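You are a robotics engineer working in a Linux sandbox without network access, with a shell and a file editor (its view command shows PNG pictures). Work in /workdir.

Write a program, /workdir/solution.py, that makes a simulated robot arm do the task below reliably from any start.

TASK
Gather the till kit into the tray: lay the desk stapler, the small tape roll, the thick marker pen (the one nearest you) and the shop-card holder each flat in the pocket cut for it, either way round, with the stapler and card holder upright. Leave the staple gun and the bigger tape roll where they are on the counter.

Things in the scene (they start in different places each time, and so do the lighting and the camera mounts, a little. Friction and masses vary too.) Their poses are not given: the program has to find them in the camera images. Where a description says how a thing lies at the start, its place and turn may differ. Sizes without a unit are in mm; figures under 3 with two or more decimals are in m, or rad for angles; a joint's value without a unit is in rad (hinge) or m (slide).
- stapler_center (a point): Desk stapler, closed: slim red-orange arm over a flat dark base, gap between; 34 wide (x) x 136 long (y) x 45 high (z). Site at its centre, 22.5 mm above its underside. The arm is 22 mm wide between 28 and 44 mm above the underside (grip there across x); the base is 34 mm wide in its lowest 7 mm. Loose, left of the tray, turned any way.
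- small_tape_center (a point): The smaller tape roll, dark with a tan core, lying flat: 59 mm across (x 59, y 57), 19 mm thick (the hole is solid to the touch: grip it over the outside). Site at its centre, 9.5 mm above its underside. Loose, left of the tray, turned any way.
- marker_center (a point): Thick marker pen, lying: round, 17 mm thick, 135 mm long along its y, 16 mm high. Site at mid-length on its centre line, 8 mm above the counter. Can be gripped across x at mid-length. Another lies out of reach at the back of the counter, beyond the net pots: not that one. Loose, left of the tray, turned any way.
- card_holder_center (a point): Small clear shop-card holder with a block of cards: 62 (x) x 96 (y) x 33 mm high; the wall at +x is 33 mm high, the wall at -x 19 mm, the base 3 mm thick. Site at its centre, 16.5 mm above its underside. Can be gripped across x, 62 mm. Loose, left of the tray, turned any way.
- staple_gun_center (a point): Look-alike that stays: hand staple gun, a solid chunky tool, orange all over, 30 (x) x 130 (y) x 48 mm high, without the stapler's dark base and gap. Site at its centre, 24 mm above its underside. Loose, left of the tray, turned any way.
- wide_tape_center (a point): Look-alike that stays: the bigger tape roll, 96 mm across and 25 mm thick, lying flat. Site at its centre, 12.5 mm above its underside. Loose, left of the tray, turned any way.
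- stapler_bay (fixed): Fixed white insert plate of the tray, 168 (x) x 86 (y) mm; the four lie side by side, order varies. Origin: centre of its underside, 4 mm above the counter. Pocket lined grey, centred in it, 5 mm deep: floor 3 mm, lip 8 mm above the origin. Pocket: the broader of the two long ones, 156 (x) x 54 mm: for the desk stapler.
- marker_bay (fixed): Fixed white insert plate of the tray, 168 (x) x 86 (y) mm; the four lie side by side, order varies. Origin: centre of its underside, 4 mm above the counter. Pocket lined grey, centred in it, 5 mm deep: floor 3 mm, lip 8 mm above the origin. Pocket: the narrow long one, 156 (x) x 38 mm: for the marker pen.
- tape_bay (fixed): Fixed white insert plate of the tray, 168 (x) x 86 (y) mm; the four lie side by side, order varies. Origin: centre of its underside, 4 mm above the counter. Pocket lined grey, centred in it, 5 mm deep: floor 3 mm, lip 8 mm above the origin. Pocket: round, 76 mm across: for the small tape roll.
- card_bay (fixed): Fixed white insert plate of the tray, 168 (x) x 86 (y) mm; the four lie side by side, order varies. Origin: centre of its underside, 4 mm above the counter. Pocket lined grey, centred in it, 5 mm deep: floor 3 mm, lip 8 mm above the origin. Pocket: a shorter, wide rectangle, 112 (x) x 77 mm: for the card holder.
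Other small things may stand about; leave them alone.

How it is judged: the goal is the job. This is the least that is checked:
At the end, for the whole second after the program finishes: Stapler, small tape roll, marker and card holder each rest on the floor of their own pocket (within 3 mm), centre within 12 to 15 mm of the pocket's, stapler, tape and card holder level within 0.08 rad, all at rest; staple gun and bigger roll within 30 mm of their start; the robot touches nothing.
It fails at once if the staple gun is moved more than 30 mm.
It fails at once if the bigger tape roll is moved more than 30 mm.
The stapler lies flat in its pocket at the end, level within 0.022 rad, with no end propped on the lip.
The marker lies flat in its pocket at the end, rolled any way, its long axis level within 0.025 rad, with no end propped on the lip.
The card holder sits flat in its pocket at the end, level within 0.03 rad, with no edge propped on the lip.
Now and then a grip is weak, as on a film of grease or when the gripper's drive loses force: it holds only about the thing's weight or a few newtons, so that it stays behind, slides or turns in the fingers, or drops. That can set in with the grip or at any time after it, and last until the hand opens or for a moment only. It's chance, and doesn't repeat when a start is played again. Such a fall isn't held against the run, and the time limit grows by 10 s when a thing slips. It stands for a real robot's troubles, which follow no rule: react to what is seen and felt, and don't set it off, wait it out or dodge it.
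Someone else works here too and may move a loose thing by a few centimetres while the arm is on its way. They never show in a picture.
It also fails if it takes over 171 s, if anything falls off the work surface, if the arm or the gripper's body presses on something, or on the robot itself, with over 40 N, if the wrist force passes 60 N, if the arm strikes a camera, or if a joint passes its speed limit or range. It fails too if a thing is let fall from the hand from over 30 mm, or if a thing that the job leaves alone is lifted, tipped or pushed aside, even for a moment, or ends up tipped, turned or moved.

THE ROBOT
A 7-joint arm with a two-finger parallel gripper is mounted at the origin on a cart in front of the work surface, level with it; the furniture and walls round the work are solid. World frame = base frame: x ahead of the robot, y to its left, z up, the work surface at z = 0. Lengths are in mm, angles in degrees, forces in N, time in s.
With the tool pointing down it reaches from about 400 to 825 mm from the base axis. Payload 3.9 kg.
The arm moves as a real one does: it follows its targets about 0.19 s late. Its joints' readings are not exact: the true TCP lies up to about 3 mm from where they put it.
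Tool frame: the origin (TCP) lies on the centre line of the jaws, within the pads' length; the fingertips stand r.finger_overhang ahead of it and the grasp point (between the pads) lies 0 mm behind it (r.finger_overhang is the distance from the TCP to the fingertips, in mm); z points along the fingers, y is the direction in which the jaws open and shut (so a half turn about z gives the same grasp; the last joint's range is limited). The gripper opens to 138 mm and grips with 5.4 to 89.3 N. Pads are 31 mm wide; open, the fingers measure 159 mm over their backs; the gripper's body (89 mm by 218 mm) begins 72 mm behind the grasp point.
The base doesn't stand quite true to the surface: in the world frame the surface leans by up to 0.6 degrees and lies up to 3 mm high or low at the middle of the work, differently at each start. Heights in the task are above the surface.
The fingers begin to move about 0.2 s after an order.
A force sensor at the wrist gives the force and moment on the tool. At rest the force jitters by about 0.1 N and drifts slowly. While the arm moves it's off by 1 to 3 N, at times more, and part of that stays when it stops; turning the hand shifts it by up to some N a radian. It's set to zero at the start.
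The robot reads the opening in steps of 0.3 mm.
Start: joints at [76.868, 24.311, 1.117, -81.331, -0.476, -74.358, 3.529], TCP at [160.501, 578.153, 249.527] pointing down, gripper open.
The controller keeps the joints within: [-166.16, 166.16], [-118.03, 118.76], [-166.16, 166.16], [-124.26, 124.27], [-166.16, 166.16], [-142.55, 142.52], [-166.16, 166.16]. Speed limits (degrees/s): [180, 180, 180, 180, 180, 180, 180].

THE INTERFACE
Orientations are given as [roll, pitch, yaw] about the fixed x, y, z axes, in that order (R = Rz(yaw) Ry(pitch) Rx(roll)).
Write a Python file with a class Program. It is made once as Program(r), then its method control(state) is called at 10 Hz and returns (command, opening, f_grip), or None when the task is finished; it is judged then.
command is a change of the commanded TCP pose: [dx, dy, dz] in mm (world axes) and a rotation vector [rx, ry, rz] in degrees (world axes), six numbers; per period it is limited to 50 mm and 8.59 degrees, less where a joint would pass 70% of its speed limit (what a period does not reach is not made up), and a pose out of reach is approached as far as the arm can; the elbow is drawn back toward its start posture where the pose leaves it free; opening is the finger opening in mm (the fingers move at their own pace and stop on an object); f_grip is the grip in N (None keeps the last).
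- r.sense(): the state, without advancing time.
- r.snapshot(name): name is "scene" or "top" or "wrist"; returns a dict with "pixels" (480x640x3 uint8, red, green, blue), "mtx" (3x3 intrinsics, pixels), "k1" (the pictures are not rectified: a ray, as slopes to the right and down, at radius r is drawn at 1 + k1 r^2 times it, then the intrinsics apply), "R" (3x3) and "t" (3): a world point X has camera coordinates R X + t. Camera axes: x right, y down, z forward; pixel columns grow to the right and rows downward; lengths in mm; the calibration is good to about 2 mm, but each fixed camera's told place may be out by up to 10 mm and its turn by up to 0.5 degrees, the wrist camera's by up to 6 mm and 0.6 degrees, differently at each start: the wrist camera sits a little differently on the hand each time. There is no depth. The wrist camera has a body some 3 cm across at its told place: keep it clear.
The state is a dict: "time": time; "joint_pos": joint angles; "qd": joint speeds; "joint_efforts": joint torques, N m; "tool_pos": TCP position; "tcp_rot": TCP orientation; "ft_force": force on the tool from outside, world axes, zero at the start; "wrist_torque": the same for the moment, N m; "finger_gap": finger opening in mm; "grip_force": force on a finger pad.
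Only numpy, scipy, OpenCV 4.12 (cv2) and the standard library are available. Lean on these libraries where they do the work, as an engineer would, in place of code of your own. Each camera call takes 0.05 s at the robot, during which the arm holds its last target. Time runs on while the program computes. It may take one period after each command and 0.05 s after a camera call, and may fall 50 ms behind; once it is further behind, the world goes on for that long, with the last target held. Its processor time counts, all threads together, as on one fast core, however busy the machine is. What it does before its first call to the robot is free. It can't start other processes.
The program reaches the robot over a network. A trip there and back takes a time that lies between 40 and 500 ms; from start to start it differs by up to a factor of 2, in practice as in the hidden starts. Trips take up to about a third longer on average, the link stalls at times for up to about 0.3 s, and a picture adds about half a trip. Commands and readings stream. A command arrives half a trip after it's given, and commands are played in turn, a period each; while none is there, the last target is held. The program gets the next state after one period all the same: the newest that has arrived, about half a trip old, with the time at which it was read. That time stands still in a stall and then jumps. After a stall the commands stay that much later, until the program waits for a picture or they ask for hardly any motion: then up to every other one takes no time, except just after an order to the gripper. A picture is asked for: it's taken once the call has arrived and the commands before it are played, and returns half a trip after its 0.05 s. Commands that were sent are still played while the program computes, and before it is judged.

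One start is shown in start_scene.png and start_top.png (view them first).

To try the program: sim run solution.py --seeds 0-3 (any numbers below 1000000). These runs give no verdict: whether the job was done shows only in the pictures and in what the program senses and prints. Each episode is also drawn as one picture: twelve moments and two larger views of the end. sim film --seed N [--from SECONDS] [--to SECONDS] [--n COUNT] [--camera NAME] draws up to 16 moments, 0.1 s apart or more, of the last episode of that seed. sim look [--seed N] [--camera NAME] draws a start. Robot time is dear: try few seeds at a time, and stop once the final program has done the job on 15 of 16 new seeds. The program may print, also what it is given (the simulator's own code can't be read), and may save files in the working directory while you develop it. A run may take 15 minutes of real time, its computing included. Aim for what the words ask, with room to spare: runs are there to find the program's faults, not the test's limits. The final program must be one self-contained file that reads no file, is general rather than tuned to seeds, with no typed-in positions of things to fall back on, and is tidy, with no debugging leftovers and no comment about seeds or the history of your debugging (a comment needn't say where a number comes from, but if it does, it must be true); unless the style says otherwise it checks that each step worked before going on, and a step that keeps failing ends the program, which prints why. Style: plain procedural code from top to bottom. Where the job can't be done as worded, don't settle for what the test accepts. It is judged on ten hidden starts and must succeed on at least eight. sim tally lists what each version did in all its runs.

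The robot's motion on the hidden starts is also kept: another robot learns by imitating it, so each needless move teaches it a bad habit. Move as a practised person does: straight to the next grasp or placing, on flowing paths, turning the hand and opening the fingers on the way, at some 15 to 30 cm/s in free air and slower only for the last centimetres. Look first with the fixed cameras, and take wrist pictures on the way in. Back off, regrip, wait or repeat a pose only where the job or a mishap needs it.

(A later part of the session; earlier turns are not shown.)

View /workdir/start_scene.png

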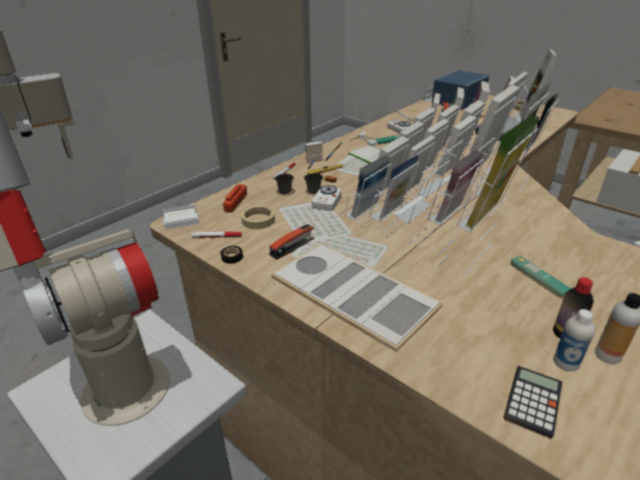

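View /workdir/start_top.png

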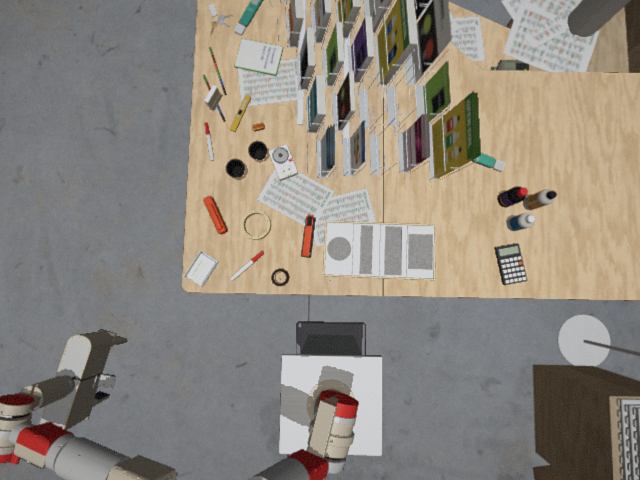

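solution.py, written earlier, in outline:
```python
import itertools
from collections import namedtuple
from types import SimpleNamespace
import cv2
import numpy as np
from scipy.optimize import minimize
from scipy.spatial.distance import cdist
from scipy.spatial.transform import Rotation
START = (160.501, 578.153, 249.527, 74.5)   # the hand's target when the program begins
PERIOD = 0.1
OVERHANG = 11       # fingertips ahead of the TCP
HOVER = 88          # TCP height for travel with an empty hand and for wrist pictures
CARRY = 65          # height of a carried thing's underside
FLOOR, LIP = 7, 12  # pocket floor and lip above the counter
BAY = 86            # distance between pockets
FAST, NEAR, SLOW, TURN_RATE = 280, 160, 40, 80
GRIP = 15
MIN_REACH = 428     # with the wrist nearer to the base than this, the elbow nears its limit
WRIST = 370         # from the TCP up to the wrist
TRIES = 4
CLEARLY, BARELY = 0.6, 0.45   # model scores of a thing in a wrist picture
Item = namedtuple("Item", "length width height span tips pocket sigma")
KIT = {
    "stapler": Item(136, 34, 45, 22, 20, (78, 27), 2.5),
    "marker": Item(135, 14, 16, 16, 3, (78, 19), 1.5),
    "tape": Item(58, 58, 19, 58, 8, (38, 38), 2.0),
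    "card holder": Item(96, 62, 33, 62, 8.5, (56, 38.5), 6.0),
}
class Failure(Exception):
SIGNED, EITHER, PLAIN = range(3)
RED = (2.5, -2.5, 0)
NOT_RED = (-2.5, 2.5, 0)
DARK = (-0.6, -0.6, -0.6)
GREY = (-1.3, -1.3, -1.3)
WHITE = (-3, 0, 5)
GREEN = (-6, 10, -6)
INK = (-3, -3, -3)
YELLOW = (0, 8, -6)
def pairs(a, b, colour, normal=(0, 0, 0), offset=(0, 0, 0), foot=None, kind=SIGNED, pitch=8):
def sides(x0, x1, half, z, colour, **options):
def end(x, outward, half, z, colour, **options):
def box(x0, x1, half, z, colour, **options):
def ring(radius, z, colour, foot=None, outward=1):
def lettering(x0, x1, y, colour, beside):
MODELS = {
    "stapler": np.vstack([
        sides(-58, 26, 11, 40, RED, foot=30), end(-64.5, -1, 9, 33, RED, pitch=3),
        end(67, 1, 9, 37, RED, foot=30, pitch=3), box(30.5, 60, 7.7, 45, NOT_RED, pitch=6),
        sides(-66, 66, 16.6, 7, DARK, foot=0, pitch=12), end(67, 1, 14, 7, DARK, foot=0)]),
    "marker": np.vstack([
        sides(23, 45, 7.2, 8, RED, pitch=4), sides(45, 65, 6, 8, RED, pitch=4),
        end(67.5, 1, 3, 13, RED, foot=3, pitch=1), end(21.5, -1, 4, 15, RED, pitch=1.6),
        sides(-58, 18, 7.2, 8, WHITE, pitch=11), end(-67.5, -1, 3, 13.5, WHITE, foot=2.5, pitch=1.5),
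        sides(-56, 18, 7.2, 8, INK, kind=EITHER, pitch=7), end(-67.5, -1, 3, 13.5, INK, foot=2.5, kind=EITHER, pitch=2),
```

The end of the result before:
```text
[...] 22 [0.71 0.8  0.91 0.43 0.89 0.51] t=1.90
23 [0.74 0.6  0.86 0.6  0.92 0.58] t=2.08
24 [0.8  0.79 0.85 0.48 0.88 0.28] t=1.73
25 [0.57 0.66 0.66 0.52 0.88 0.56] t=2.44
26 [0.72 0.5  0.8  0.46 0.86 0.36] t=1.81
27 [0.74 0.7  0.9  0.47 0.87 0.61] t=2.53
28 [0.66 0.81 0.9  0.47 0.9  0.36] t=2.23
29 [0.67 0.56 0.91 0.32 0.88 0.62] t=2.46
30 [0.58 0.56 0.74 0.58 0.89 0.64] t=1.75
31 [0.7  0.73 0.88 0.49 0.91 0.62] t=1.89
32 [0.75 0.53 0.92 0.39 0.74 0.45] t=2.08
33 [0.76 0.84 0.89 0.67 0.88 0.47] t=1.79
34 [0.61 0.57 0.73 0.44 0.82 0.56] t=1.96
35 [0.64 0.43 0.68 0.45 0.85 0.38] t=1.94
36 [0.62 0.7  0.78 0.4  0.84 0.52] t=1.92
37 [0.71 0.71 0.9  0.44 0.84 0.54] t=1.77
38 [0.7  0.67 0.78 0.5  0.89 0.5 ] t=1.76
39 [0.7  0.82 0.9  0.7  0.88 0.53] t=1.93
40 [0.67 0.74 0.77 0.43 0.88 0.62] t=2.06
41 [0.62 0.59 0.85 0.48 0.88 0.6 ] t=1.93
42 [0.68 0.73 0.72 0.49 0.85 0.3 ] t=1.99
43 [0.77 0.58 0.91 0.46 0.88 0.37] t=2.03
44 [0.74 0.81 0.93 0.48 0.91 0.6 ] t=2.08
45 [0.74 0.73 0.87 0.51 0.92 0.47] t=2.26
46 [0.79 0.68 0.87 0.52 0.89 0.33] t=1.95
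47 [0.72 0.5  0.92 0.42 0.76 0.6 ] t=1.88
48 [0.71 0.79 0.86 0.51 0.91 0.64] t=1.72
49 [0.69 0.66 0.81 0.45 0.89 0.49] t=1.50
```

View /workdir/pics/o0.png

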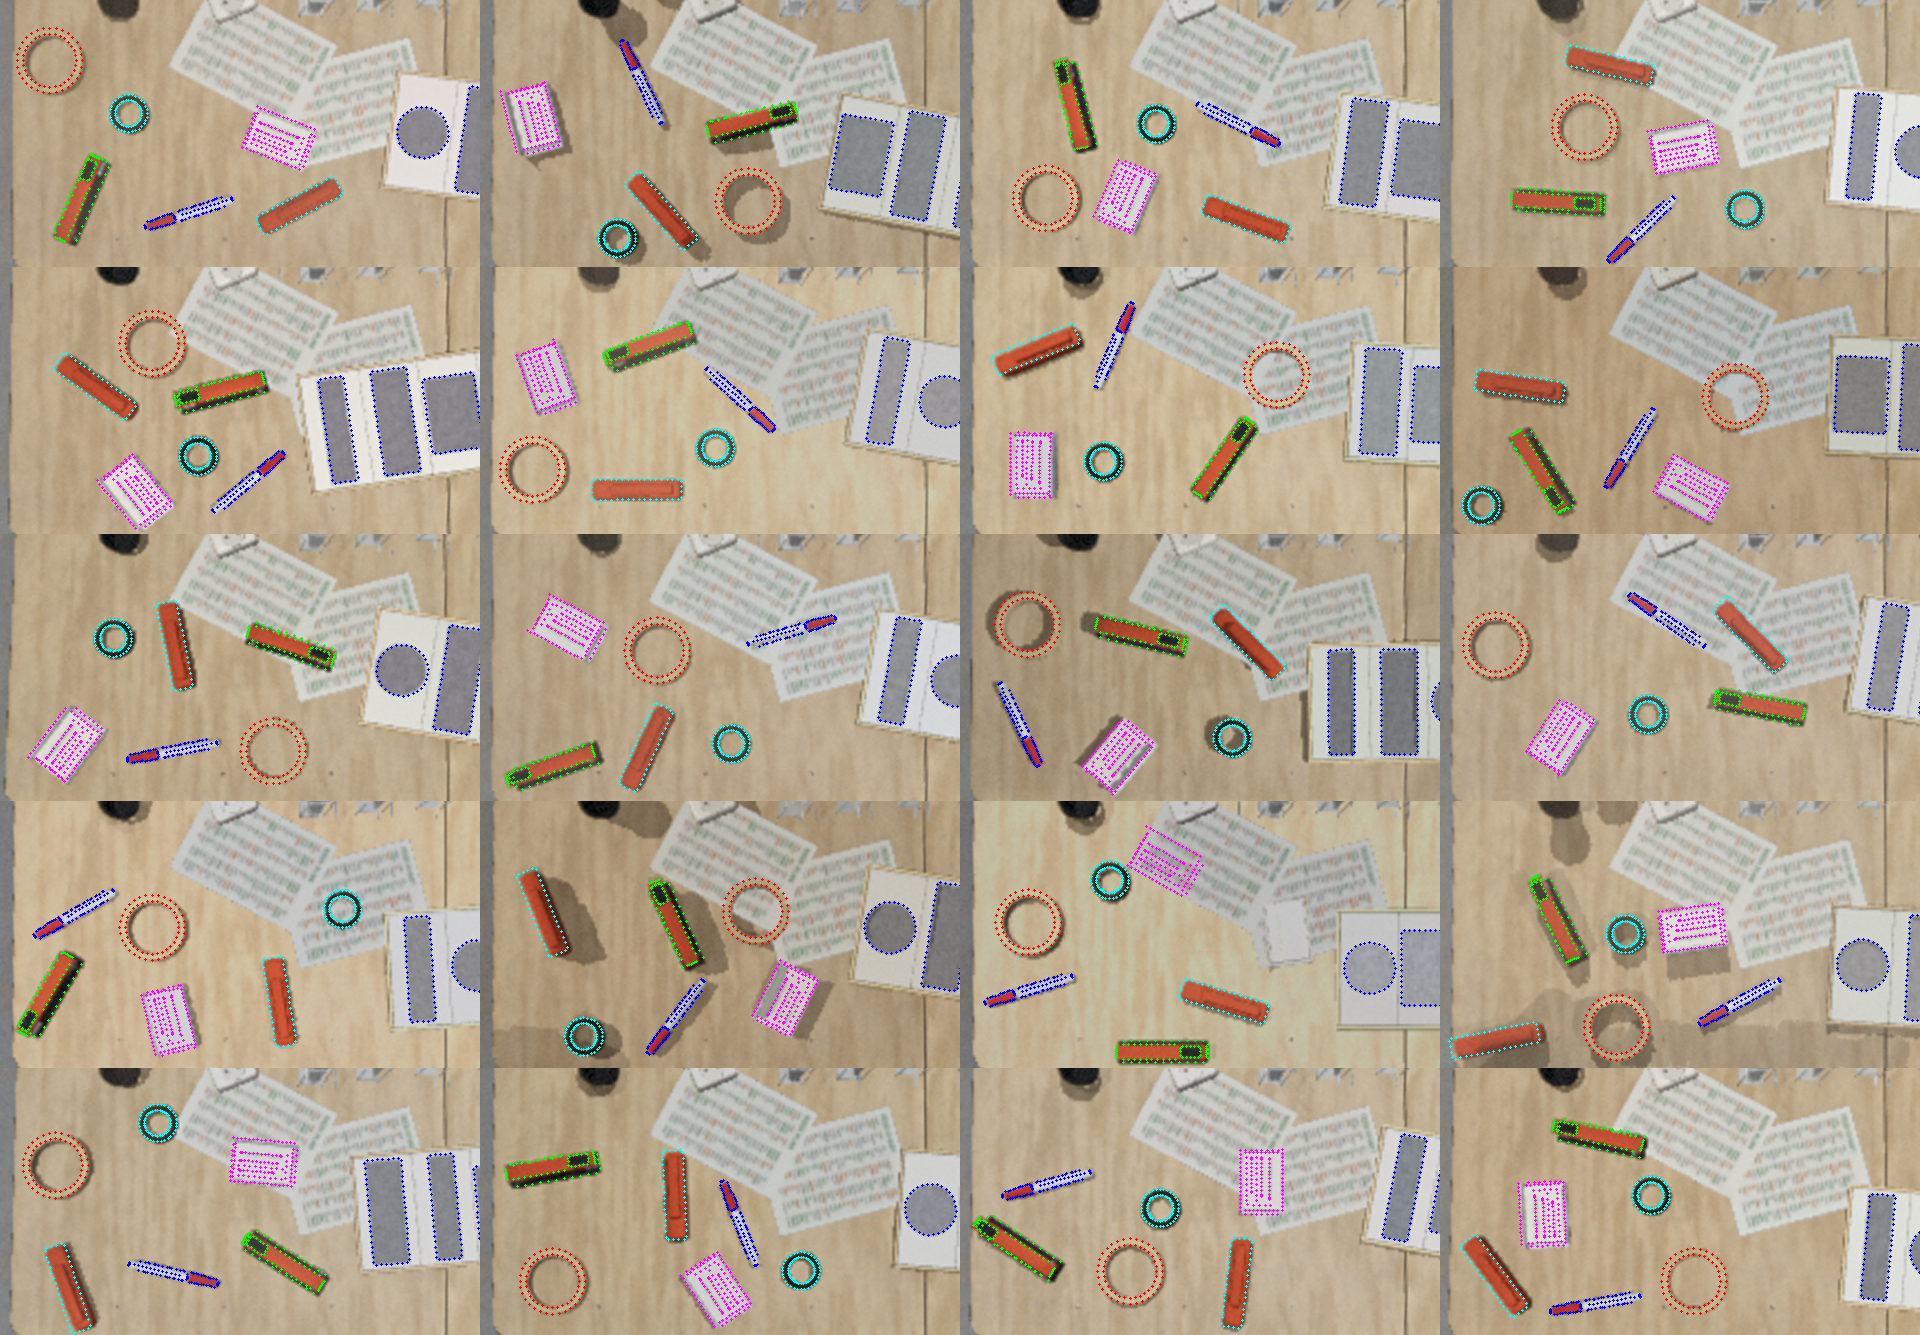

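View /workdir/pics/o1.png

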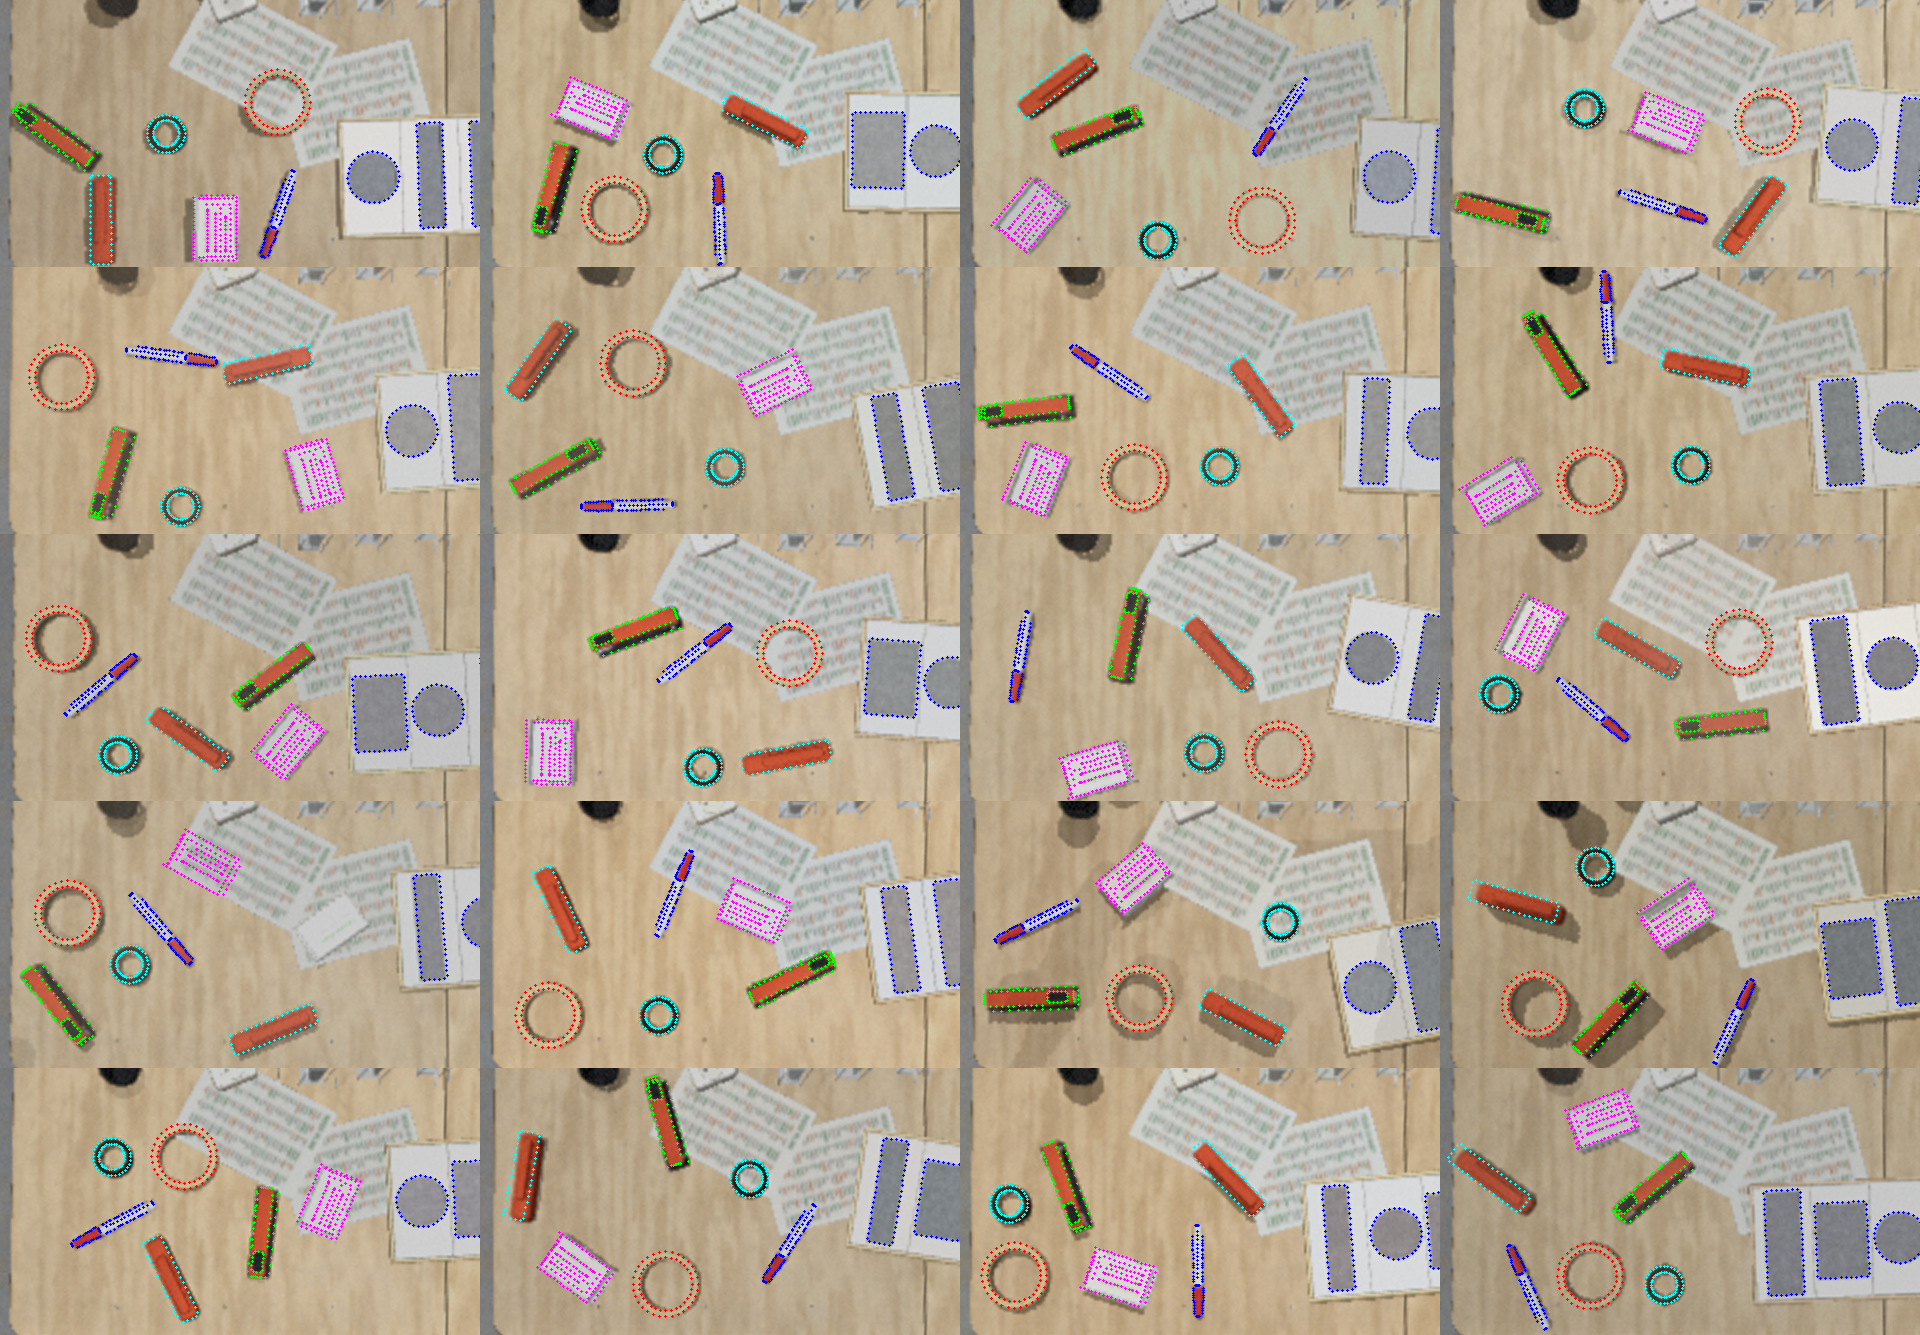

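```bash
cd /workdir; cat > t3.py <<'E'
from solution import *
import solution as S,pickle,time
L=pickle.load(open('data/looks.pkl','rb'))
def mk(g,n,col=WHITE,green=True):
    m=[pairs((-48,31,33),(48,31,33),col,(0,1,0),foot=0,pitch=10),pairs((-48,-31,19),(48,-31,19),col,(0,-1,0),foot=0,pitch=10),*[end(45*s,s,28,18,col,foot=0) for s in(-1,1)]]
    if green:m.append(pairs((-34,12,18),(26,12,18),GREEN,offset=(0,-19,0),pitch=10))
    m+=[pairs((-36,y,18),(30,y,18),(g,g,g),offset=(6,0,0),kind=PLAIN,pitch=n) for y in(-21,-7,2,21)]
    m+=[pairs((-36,y,18),(36,y,18),(g,g,g),offset=(0,d,0),kind=PLAIN,pitch=n*1.5) for y,d in((-21,14),(-7,7))]
    return np.vstack(m)
C=[mk(3,12),mk(3,8),mk(2,8),mk(4,12,(0,0,8)),mk(3,10,(-2,0,9)),mk(3,10,(-6,0,12))]
R=[]
for s in range(10,50):
    v=make_view(L[s,'top'],.5);o,tray=find_tray(v)
    pl=grid(np.arange(340,720,4),np.arange(-150,520,4),[0]);pl=pl[to_local(tray,pl)[:,1]>192];pl=likely_places(v,'card holder',pl)
    row=[]
    for m in C:
        sc=np.array([np.nanmean(responses(v,m,pl,turn(y),4),1) for y in range(0,360,10)]).max(0)
        j=sc.argmax();row.append((*pl[j,:2],sc[j],sc[np.linalg.norm(pl-pl[j],axis=1)>60].max()))
    row=np.array(row);R.append(row)
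    if (row[:,2]-row[:,3]).min()<.15 or np.ptp(row[:,:2],axis=0).max()>12: print(s,' | '.join('%d %d %.2f %.2f'%tuple(r) for r in row))
print([len(m) for m in C],np.array(R)[:,:,2].min(0))
E
python3 t3.py; python3 - <<'E'
import pickle,glob,numpy as np
for f in sorted(glob.glob('/workdir/data/run*')):
    L=pickle.load(open(f,'rb'));S=L['st'];o=[]
    for j in range(1,len(S)-8):
        if S[j-1][2]==0 and S[j][2]>0 and S[j][1][2]<50:
            F=[s[0]['ft_force'][2]-S[j-8][0]['ft_force'][2] for s in S[j-3:j+8]];k=int(np.argmax(F))
            o.append('%.0f:%.1fN(%+.1f)'%(S[j][0]['finger_gap'],F[k],S[j-3+k][0]['tool_pos'][2]-S[j][1][2]))
    print(f[-10:],o)
E
```

```text
10 528 102 0.59 0.42 | 528 102 0.61 0.47 | 528 102 0.65 0.50 | 528 102 0.64 0.44 | 528 102 0.67 0.49 | 528 102 0.67 0.49
11 560 434 0.65 0.45 | 560 434 0.64 0.46 | 560 434 0.70 0.52 | 560 438 0.62 0.47 | 560 438 0.67 0.53 | 560 434 0.72 0.53
26 596 126 0.55 0.43 | 596 126 0.57 0.46 | 596 126 0.61 0.49 | 592 126 0.60 0.41 | 592 126 0.62 0.49 | 596 126 0.63 0.51
35 564 78 0.55 0.42 | 564 78 0.56 0.46 | 564 78 0.60 0.49 | 564 78 0.58 0.43 | 564 78 0.61 0.49 | 564 78 0.60 0.51
42 552 22 0.54 0.42 | 552 22 0.58 0.42 | 552 22 0.60 0.48 | 552 22 0.65 0.45 | 552 22 0.67 0.48 | 552 22 0.67 0.49
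45 568 166 0.59 0.40 | 568 166 0.57 0.45 | 568 166 0.64 0.49 | 568 166 0.56 0.40 | 568 166 0.59 0.46 | 568 166 0.60 0.46
[72, 84, 84, 72, 78, 78] [0.54388976 0.56021661 0.60080302 0.55692703 0.58892024 0.59913266]
501.65.pkl ['21:4.1N(-1.3)', '56:0.6N(-0.6)', '15:0.8N(+8.8)', '62:0.9N(-0.9)']
505.73.pkl ['14:0.8N(+0.8)']
510.19.pkl ['21:2.7N(-0.4)', '62:1.1N(-0.2)', '62:1.7N(+0.2)', '15:0.2N(+0.2)', '55:18.2N(+3.0)']
518.29.pkl ['62:10.1N(-0.5)', '15:6.1N(+0.5)', '21:2.4N(+0.3)', '56:0.4N(-0.0)']
519.65.pkl ['56:0.4N(+0.1)', '62:2.7N(+0.1)', '15:0.7N(+1.0)', '21:3.0N(-1.1)']
521.61.pkl ['62:0.3N(+0.4)', '56:0.8N(+0.3)', '21:3.6N(-0.2)', '15:-0.1N(+0.0)', '14:0.2N(+0.1)']
524.24.pkl ['62:19.4N(-0.2)', '21:3.8N(-0.3)', '13:0.4N(+15.4)', '55:0.3N(+0.2)']
533.56.pkl ['21:2.6N(-2.0)', '62:1.4N(-0.6)', '56:0.3N(+0.2)', '15:0.4N(-0.6)']
541.41.pkl ['21:4.7N(+1.2)', '62:1.2N(-0.0)', '56:0.5N(-0.1)', '15:0.3N(-0.6)']
553.07.pkl ['62:1.6N(+0.3)', '62:5.3N(+1.5)', '56:0.4N(+0.3)', '21:2.8N(-1.5)', '15:0.3N(+21.9)']
```

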